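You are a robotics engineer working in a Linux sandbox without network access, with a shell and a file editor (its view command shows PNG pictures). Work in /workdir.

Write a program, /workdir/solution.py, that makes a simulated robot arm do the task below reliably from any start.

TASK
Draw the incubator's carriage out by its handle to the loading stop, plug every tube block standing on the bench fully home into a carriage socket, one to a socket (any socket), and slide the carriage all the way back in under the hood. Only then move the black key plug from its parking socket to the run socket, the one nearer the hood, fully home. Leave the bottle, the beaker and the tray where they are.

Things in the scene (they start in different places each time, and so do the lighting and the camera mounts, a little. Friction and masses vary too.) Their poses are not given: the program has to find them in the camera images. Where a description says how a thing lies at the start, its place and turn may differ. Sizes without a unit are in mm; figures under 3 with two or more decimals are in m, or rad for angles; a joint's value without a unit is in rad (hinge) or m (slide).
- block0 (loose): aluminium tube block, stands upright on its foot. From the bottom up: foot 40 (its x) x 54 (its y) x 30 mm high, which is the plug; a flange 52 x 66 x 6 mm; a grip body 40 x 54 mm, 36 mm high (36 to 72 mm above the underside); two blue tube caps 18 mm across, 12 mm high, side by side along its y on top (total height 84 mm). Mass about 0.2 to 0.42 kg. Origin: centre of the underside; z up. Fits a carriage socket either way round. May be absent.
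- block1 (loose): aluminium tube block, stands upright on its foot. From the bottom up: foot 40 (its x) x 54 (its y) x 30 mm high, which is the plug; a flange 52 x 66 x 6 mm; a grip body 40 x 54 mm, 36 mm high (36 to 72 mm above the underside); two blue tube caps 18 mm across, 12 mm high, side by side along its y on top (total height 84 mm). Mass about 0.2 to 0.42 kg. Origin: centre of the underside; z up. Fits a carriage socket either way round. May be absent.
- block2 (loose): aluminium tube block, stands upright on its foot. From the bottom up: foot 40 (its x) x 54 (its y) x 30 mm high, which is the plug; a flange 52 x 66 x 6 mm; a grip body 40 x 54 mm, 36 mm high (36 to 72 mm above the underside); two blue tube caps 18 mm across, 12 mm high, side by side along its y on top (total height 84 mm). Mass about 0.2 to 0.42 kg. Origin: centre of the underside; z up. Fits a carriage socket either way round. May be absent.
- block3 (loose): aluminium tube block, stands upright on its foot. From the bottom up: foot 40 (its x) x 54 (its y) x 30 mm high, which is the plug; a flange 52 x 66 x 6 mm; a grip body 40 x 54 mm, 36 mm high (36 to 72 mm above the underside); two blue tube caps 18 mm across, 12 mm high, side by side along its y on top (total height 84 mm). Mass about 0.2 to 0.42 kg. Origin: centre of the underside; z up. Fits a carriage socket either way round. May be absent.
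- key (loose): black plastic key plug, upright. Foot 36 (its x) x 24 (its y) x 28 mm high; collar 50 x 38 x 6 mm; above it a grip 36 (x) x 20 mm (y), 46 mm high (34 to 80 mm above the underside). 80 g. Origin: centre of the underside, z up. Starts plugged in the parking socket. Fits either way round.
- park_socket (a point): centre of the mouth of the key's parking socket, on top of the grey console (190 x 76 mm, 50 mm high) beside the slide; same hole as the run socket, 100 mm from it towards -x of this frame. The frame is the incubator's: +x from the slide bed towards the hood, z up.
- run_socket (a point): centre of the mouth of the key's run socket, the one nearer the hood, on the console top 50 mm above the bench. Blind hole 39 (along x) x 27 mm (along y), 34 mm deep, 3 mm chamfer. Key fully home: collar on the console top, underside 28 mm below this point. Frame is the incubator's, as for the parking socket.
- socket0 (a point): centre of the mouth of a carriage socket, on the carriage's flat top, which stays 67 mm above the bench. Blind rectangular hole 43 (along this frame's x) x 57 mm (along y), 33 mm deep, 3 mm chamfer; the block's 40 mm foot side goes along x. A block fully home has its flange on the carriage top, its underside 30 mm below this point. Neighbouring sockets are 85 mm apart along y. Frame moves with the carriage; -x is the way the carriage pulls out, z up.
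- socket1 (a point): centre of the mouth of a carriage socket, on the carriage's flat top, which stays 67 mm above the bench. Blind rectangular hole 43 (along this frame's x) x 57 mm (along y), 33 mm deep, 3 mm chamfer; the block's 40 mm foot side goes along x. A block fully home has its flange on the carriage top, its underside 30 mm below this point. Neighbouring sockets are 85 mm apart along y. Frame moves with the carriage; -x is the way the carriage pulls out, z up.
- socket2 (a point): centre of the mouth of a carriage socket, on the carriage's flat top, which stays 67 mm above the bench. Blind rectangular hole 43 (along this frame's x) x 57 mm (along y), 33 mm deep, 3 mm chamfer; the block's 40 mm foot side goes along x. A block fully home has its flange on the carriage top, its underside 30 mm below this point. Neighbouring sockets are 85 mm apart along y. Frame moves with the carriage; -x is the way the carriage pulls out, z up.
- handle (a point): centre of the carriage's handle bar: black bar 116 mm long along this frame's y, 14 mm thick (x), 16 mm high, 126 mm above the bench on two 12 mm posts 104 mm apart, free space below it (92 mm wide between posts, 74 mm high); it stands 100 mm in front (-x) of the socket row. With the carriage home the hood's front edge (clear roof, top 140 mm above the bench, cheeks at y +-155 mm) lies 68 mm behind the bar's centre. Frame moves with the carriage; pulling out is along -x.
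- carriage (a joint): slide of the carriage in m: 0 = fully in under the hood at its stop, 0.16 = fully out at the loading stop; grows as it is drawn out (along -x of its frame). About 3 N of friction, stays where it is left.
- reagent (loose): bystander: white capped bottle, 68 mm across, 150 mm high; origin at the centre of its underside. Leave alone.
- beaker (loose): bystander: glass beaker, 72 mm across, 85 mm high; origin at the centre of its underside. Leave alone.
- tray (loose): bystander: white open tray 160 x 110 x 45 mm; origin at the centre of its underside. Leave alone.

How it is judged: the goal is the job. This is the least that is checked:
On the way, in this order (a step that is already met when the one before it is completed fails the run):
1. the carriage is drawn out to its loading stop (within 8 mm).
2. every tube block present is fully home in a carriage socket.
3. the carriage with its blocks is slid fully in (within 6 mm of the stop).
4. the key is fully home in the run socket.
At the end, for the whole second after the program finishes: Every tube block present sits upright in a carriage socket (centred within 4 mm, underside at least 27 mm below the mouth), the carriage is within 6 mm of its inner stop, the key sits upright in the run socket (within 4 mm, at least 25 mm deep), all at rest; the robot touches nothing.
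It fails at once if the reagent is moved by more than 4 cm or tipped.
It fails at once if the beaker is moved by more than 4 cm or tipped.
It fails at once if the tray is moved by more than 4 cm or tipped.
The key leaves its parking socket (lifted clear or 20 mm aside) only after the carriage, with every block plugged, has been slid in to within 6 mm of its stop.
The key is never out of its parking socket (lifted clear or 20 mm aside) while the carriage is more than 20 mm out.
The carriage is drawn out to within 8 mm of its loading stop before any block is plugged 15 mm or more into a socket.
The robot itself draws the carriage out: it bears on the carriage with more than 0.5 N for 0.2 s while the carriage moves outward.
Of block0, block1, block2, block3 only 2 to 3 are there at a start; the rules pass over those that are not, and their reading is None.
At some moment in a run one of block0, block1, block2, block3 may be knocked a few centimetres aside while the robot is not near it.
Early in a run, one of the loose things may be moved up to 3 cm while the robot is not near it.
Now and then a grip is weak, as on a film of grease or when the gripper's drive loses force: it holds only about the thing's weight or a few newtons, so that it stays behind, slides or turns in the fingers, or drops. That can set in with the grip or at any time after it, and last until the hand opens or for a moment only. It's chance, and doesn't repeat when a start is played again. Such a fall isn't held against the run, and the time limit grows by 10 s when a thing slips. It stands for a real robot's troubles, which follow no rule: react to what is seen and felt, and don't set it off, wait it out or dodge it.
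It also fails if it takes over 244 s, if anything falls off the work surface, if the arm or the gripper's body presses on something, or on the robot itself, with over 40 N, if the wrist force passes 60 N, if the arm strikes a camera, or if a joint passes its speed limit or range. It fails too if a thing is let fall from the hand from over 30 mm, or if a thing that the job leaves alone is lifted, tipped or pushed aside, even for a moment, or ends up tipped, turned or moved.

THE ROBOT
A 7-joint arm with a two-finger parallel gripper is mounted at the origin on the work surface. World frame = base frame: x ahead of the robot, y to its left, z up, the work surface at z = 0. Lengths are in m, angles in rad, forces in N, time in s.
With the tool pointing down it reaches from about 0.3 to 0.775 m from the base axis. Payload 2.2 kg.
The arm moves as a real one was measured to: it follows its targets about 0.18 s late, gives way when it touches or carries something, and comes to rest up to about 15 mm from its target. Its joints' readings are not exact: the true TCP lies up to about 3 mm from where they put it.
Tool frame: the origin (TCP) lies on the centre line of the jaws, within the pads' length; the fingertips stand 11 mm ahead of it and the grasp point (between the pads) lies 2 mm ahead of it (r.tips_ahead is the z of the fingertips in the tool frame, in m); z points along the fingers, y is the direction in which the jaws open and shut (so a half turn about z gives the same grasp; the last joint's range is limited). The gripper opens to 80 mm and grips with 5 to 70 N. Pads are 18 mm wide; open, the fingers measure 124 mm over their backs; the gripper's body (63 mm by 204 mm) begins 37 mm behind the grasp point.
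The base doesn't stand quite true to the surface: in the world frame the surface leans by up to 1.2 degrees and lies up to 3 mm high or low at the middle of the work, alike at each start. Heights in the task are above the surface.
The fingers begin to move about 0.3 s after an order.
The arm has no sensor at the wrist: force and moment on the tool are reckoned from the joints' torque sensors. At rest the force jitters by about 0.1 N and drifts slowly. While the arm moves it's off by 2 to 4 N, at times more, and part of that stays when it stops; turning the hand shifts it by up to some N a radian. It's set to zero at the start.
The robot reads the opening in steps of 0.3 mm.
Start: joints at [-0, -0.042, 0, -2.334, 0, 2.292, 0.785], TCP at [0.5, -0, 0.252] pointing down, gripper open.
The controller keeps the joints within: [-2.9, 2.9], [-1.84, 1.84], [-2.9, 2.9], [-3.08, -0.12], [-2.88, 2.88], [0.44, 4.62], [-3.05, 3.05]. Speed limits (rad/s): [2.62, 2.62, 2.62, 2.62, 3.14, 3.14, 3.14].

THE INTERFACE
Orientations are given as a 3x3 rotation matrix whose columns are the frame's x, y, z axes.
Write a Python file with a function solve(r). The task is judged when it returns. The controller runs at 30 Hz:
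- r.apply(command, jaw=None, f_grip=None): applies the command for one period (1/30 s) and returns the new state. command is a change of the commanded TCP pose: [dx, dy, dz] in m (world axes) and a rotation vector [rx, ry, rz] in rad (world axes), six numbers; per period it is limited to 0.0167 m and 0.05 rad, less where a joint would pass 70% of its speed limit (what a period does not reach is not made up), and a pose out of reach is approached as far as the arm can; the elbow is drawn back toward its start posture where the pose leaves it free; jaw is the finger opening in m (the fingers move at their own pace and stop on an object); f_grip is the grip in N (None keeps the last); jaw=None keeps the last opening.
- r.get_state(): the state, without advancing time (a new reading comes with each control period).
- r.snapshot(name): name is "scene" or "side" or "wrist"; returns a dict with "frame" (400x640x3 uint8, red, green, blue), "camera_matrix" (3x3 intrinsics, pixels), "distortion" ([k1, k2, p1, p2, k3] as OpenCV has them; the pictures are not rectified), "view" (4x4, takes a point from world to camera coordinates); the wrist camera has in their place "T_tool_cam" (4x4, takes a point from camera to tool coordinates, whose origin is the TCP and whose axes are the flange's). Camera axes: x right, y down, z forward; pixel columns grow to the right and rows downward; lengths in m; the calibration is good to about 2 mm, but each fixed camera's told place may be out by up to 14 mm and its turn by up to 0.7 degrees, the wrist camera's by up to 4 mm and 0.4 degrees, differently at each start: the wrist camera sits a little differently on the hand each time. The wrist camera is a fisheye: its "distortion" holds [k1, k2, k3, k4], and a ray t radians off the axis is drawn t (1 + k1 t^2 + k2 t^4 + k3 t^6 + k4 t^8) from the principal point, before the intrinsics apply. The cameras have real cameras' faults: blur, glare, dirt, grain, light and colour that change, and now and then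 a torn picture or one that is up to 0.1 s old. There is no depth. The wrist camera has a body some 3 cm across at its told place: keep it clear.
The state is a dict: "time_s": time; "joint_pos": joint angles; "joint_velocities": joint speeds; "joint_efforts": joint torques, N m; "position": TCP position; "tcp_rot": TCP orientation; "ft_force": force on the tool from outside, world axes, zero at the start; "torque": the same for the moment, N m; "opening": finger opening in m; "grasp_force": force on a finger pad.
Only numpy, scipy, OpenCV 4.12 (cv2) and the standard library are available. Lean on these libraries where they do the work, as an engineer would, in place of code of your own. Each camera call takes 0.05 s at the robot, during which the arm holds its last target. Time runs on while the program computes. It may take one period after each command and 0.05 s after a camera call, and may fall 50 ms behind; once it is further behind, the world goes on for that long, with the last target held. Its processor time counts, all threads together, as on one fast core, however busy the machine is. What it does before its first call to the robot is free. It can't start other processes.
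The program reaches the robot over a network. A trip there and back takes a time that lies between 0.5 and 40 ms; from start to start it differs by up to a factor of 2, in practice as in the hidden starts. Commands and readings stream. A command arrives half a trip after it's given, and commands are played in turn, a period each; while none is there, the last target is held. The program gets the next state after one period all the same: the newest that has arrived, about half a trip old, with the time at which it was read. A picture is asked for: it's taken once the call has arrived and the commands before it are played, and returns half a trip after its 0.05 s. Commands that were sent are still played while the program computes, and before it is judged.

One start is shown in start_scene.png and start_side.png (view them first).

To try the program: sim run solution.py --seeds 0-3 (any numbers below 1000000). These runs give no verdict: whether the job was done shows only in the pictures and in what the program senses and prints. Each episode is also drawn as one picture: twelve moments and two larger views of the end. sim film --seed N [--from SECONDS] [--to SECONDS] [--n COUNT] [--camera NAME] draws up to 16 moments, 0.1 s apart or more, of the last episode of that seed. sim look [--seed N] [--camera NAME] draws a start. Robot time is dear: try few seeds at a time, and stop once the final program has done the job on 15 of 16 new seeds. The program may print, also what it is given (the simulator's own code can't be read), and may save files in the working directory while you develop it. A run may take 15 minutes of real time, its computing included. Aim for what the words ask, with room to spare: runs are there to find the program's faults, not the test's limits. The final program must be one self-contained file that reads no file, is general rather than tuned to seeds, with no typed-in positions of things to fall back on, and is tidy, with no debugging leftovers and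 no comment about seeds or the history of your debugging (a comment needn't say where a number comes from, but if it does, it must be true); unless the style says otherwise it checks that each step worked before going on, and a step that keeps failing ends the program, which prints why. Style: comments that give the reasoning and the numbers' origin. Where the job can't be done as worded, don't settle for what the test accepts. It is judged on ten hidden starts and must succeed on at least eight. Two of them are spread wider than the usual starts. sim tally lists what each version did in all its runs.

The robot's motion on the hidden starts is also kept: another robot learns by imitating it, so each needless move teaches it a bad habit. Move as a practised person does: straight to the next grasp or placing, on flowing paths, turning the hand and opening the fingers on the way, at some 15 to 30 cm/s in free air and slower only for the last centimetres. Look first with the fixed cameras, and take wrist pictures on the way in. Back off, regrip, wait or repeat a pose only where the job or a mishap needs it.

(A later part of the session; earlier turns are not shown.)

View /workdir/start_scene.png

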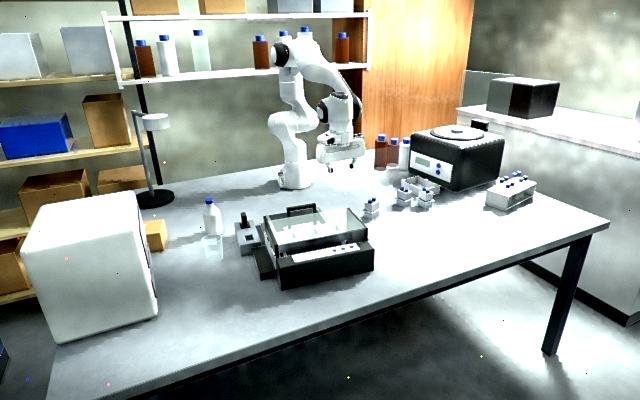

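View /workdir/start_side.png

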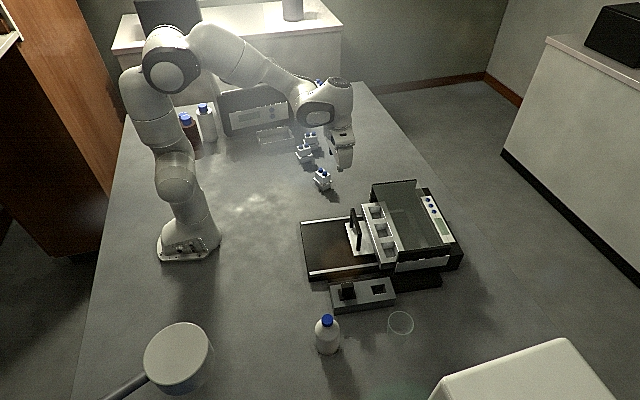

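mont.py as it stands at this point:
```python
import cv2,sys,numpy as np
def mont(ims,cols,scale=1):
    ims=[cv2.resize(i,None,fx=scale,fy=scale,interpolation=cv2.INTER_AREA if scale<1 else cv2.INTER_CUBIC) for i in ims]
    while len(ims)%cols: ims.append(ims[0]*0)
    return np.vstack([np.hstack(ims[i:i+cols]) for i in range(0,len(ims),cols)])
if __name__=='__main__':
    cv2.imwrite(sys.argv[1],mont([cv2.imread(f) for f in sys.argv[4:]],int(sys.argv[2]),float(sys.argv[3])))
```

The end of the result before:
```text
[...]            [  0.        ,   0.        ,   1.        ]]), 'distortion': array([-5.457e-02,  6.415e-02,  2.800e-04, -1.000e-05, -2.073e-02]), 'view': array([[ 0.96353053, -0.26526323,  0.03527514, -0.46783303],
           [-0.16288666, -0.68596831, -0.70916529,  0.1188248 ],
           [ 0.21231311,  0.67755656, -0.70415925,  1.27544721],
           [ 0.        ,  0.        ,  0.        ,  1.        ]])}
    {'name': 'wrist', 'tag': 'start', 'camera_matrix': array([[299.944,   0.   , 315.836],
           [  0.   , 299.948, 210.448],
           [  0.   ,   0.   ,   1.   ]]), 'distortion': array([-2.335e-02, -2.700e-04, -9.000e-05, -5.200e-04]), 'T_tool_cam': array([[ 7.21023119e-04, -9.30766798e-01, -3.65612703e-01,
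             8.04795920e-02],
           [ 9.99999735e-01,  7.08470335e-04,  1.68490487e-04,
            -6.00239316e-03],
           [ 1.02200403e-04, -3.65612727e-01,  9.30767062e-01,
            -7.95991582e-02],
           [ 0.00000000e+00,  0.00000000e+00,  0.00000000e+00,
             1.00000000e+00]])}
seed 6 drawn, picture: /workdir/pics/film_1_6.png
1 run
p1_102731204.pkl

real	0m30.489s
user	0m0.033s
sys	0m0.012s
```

```bash
cd /workdir; cat > v1.py <<'E'
import pickle,cv2,numpy as np,glob
from mont import mont
from scipy.spatial.transform import Rotation as Ro
log,sn=pickle.load(open(glob.glob('data/p1_*')[0],'rb'))
w=[s['frame'][...,::-1] for s in sn if s['name']=='wrist']
cv2.imwrite('m1.png',mont(w[:4],2,1.5));cv2.imwrite('m2.png',mont(w[4:],2,1.5))
np.set_printoptions(suppress=True,linewidth=200,precision=1)
for l in log[:135:3]:
    print('%.3f'%l['time_s'],l['cp']*1e3,(l['position']-l['cp'])*1e3,Ro.from_matrix(l['tcp_rot']@l['cR'].T).as_rotvec()*1e3,l['ft_force'])
print([(s['st']['time_s'],s['st2']['time_s']) for s in sn])
print([round(l['opening']*1e3,1) for l in log if l['time_s']>13][:70])
E
python3 v1.py; python3 -c "import matplotlib"
```

View /workdir/m1.png

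View /workdir/m2.png

```text
0.233 [500.4  -0.  252.9] [-0.  0.  0.] [ 0. -0. -0.] [-0.1 -0.   0.2]
0.333 [501.1  -0.9 252.6] [-0.7  0.9  0.3] [0. 0. 0.] [ 0.  -0.   0.1]
0.433 [503.8  -4.3 251.5] [-3.4  4.3  1.4] [ 0.  -0.1 -0. ] [0.1 0.2 0. ]
0.533 [509.1 -11.  249.3] [-8.8 10.9  3.6] [ 0.  -0.1 -0.3] [0.1 0.3 0.2]
0.633 [517.1 -21.  246. ] [-16.7  19.2   6.5] [ 0.1  0.6 -3.6] [-0.4  0.6  1.8]
0.733 [527.1 -33.5 241.9] [-24.6  26.6   9.4] [  0.3   0.9 -12.9] [-1.6  1.6  0.9]
0.833 [538.3 -47.6 237.3] [-30.1  31.5  12. ] [  0.3  -0.7 -19.4] [-0.6  1.1  1.8]
0.933 [549.6 -61.9 232.6] [-32.9  33.2  13.5] [ -0.5  -2.1 -22.9] [-2.2  0.7  0.3]
1.033 [560.1 -75.1 228.2] [-33.2  31.7  13.5] [ -2.3  -2.2 -24.8] [-2.   1.8  0.1]
1.133 [568.8 -86.  224.6] [-31.   27.7  12.1] [ -4.8  -1.2 -25.5] [-1.9  1.   2.1]
1.233 [575.1 -93.8 222. ] [-26.7  21.8   9.6] [ -7.7  -0.1 -25.3] [-1.2 -0.6  0.4]
1.333 [578.6 -98.3 220.6] [-21.   15.2   6.4] [-10.3   0.5 -24.4] [-0.2 -0.4  1.2]
1.433 [579.9 -99.9 220. ] [-15.    9.    3.1] [-12.3   0.5 -23.4] [-1.5 -0.7  0.4]
1.533 [ 580. -100.  220.] [-10.1   4.7   0.7] [-13.5   0.3 -22.4] [-1.8  0.3  0.5]
1.633 [ 580. -100.  220.] [-7.3  3.1 -0.4] [-14.1  -0.3 -21.5] [-0.8 -0.2 -0.2]
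1.733 [ 580. -100.  220.] [-6.   2.8 -0.4] [-14.5  -1.4 -21. ] [-0.7 -0.7 -0.7]
1.833 [ 580. -100.  220.] [-5.5  2.7  0.1] [-14.7  -2.6 -20.9] [-1.9 -0.5 -1.2]
1.933 [ 580. -100.  220.] [-5.3  2.6  0.3] [-14.8  -3.2 -20.9] [-1.8 -0.3 -1.4]
2.033 [ 580. -100.  220.] [-5.2  2.6  0.4] [-14.8  -3.3 -20.9] [-1.6 -0.4 -1.5]
2.133 [ 580. -100.  220.] [-5.2  2.6  0.4] [-14.8  -3.2 -20.9] [-1.7 -0.2 -1.5]
2.233 [ 580. -100.  220.] [-5.2  2.5  0.4] [-14.8  -3.2 -21.1] [-1.9 -0.2 -1.5]
2.333 [ 580. -100.  220.] [-5.2  2.5  0.4] [-14.6  -3.3 -21.2] [-1.8 -0.1 -1.5]
2.500 [ 579.7 -100.7  219.9] [-4.9  3.1  0.5] [-14.1  -3.4 -21.4] [-1.7 -0.2 -1.6]
2.600 [ 577.7 -105.1  219.4] [-3.   7.4  0.9] [-13.9  -3.4 -21.6] [-1.6 -0.  -1.6]
2.700 [ 573.3 -115.2  218.3] [ 1.3 16.2  2.1] [-13.8  -3.4 -21.6] [-1.   1.3 -0.3]
2.800 [ 566.1 -131.2  216.5] [ 7.6 27.6  3.8] [-13.8  -3.3 -21.2] [-0.8  0.6 -1.1]
2.900 [ 556.7 -152.4  214.2] [15.1 38.8  6.1] [-13.9  -2.8 -20.9] [-0.2  1.4  1. ]
3.000 [ 545.7 -177.1  211.4] [21.7 46.7  8. ] [-14.7  -0.4 -21.3] [0.5 1.8 0.7]
3.100 [ 534.3 -202.9  208.6] [25.1 49.6  8.6] [-15.8   6.2 -22.4] [-0.7  1.   1.3]
3.200 [ 523.3 -227.6  205.8] [25.1 47.4  8.2] [-17.1  12.8 -23.7] [0.4 1.5 0.4]
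3.300 [ 513.9 -248.8  203.5] [22.4 40.9  7.7] [-18.9  16.3 -24.7] [-0.5 -2.1 -0.2]
3.400 [ 506.7 -264.8  201.7] [17.5 31.7  7.2] [-19.1  17.8 -25.5] [-1.3  0.3 -0.5]
3.500 [ 502.3 -274.9  200.6] [11.5 21.1  6.7] [-18.2  17.9 -25.7] [ 0.1 -0.3  0.5]
3.600 [ 500.3 -279.3  200.1] [ 5.9 10.6  5.9] [-17.1  17.8 -25. ] [-1.1 -0.8  0.2]
3.700 [ 500. -280.  200.] [1.8 2.7 5. ] [-16.2  17.6 -23.4] [-1.9  0.  -0.7]
3.800 [ 500. -280.  200.] [-0.  -0.7  4.4] [-16.   17.7 -21.5] [-1.5 -0.3 -0.2]
3.900 [ 500. -280.  200.] [-0.1 -0.9  4.2] [-16.   17.8 -19.8] [-0.9  0.1 -0.8]
4.000 [ 500. -280.  200.] [ 0.4 -0.2  4.2] [-15.7  17.5 -18.3] [-1.2  0.5 -1.2]
4.100 [ 500. -280.  200.] [0.8 0.6 4.1] [-15.3  17.2 -16.9] [-0.6  0.3 -0.5]
4.200 [ 500. -280.  200.] [1.  1.  4.1] [-14.7  16.8 -16.3] [-0.4 -0.1 -0.5]
4.300 [ 500. -280.  200.] [1.1 1.  4. ] [-13.9  16.5 -16.3] [-0.5 -0.2 -0.4]
4.400 [ 500. -280.  200.] [1.  0.9 4. ] [-13.2  16.  -16.7] [-0.5 -0.1 -0.6]
4.500 [ 500. -280.  200.] [1.  0.9 3.9] [-12.4  15.6 -17. ] [-0.3 -0.6 -0.9]
4.667 [ 499.9 -279.8  200. ] [1.2 0.8 3.9] [-11.2  15.  -17.1] [-0.6 -0.8 -0.5]
4.767 [ 498.6 -277.2  199.8] [ 2.5 -1.7  4. ] [-10.7  14.7 -17.1] [-1.  -1.1 -0.5]
[(0.0, 0.0583), (0.0583, 0.125), (0.125, 0.2), (2.3333, 2.4), (4.5333, 4.6), (6.7333, 6.8), (9.8333, 9.9083), (12.9417, 13.0083), (16.0417, 16.1083), (16.1083, 16.175), (16.175, 16.25), (18.3833, 18.45)]
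[80.6, 80.6, 80.6, 80.6, 80.6, 80.6, 80.6, 80.6, 80.6, 80.0, 78.3, 75.7, 72.8, 69.5, 66.3, 63.1, 59.9, 56.5, 53.3, 49.8, 46.6, 43.4, 41.6, 40.7, 40.4, 40.2, 40.2, 40.2, 40.2, 39.9, 39.9, 39.9, 39.9, 39.9, 39.9, 39.9, 39.9, 39.9, 39.9, 39.9, 39.9, 39.9, 39.9, 39.9, 39.9, 39.9, 39.9, 39.9, 39.9, 39.9, 39.9, 39.9, 39.9, 39.9, 39.9, 39.9, 39.9, 39.9, 39.9, 39.9, 39.9, 39.9, 39.9, 39.9, 39.9, 39.9, 39.9, 39.9, 39.9, 39.9]
Traceback (most recent call last):
  File "<string>", line 1, in <module>
    import matplotlib
ModuleNotFoundError: No module named 'matplotlib'
```

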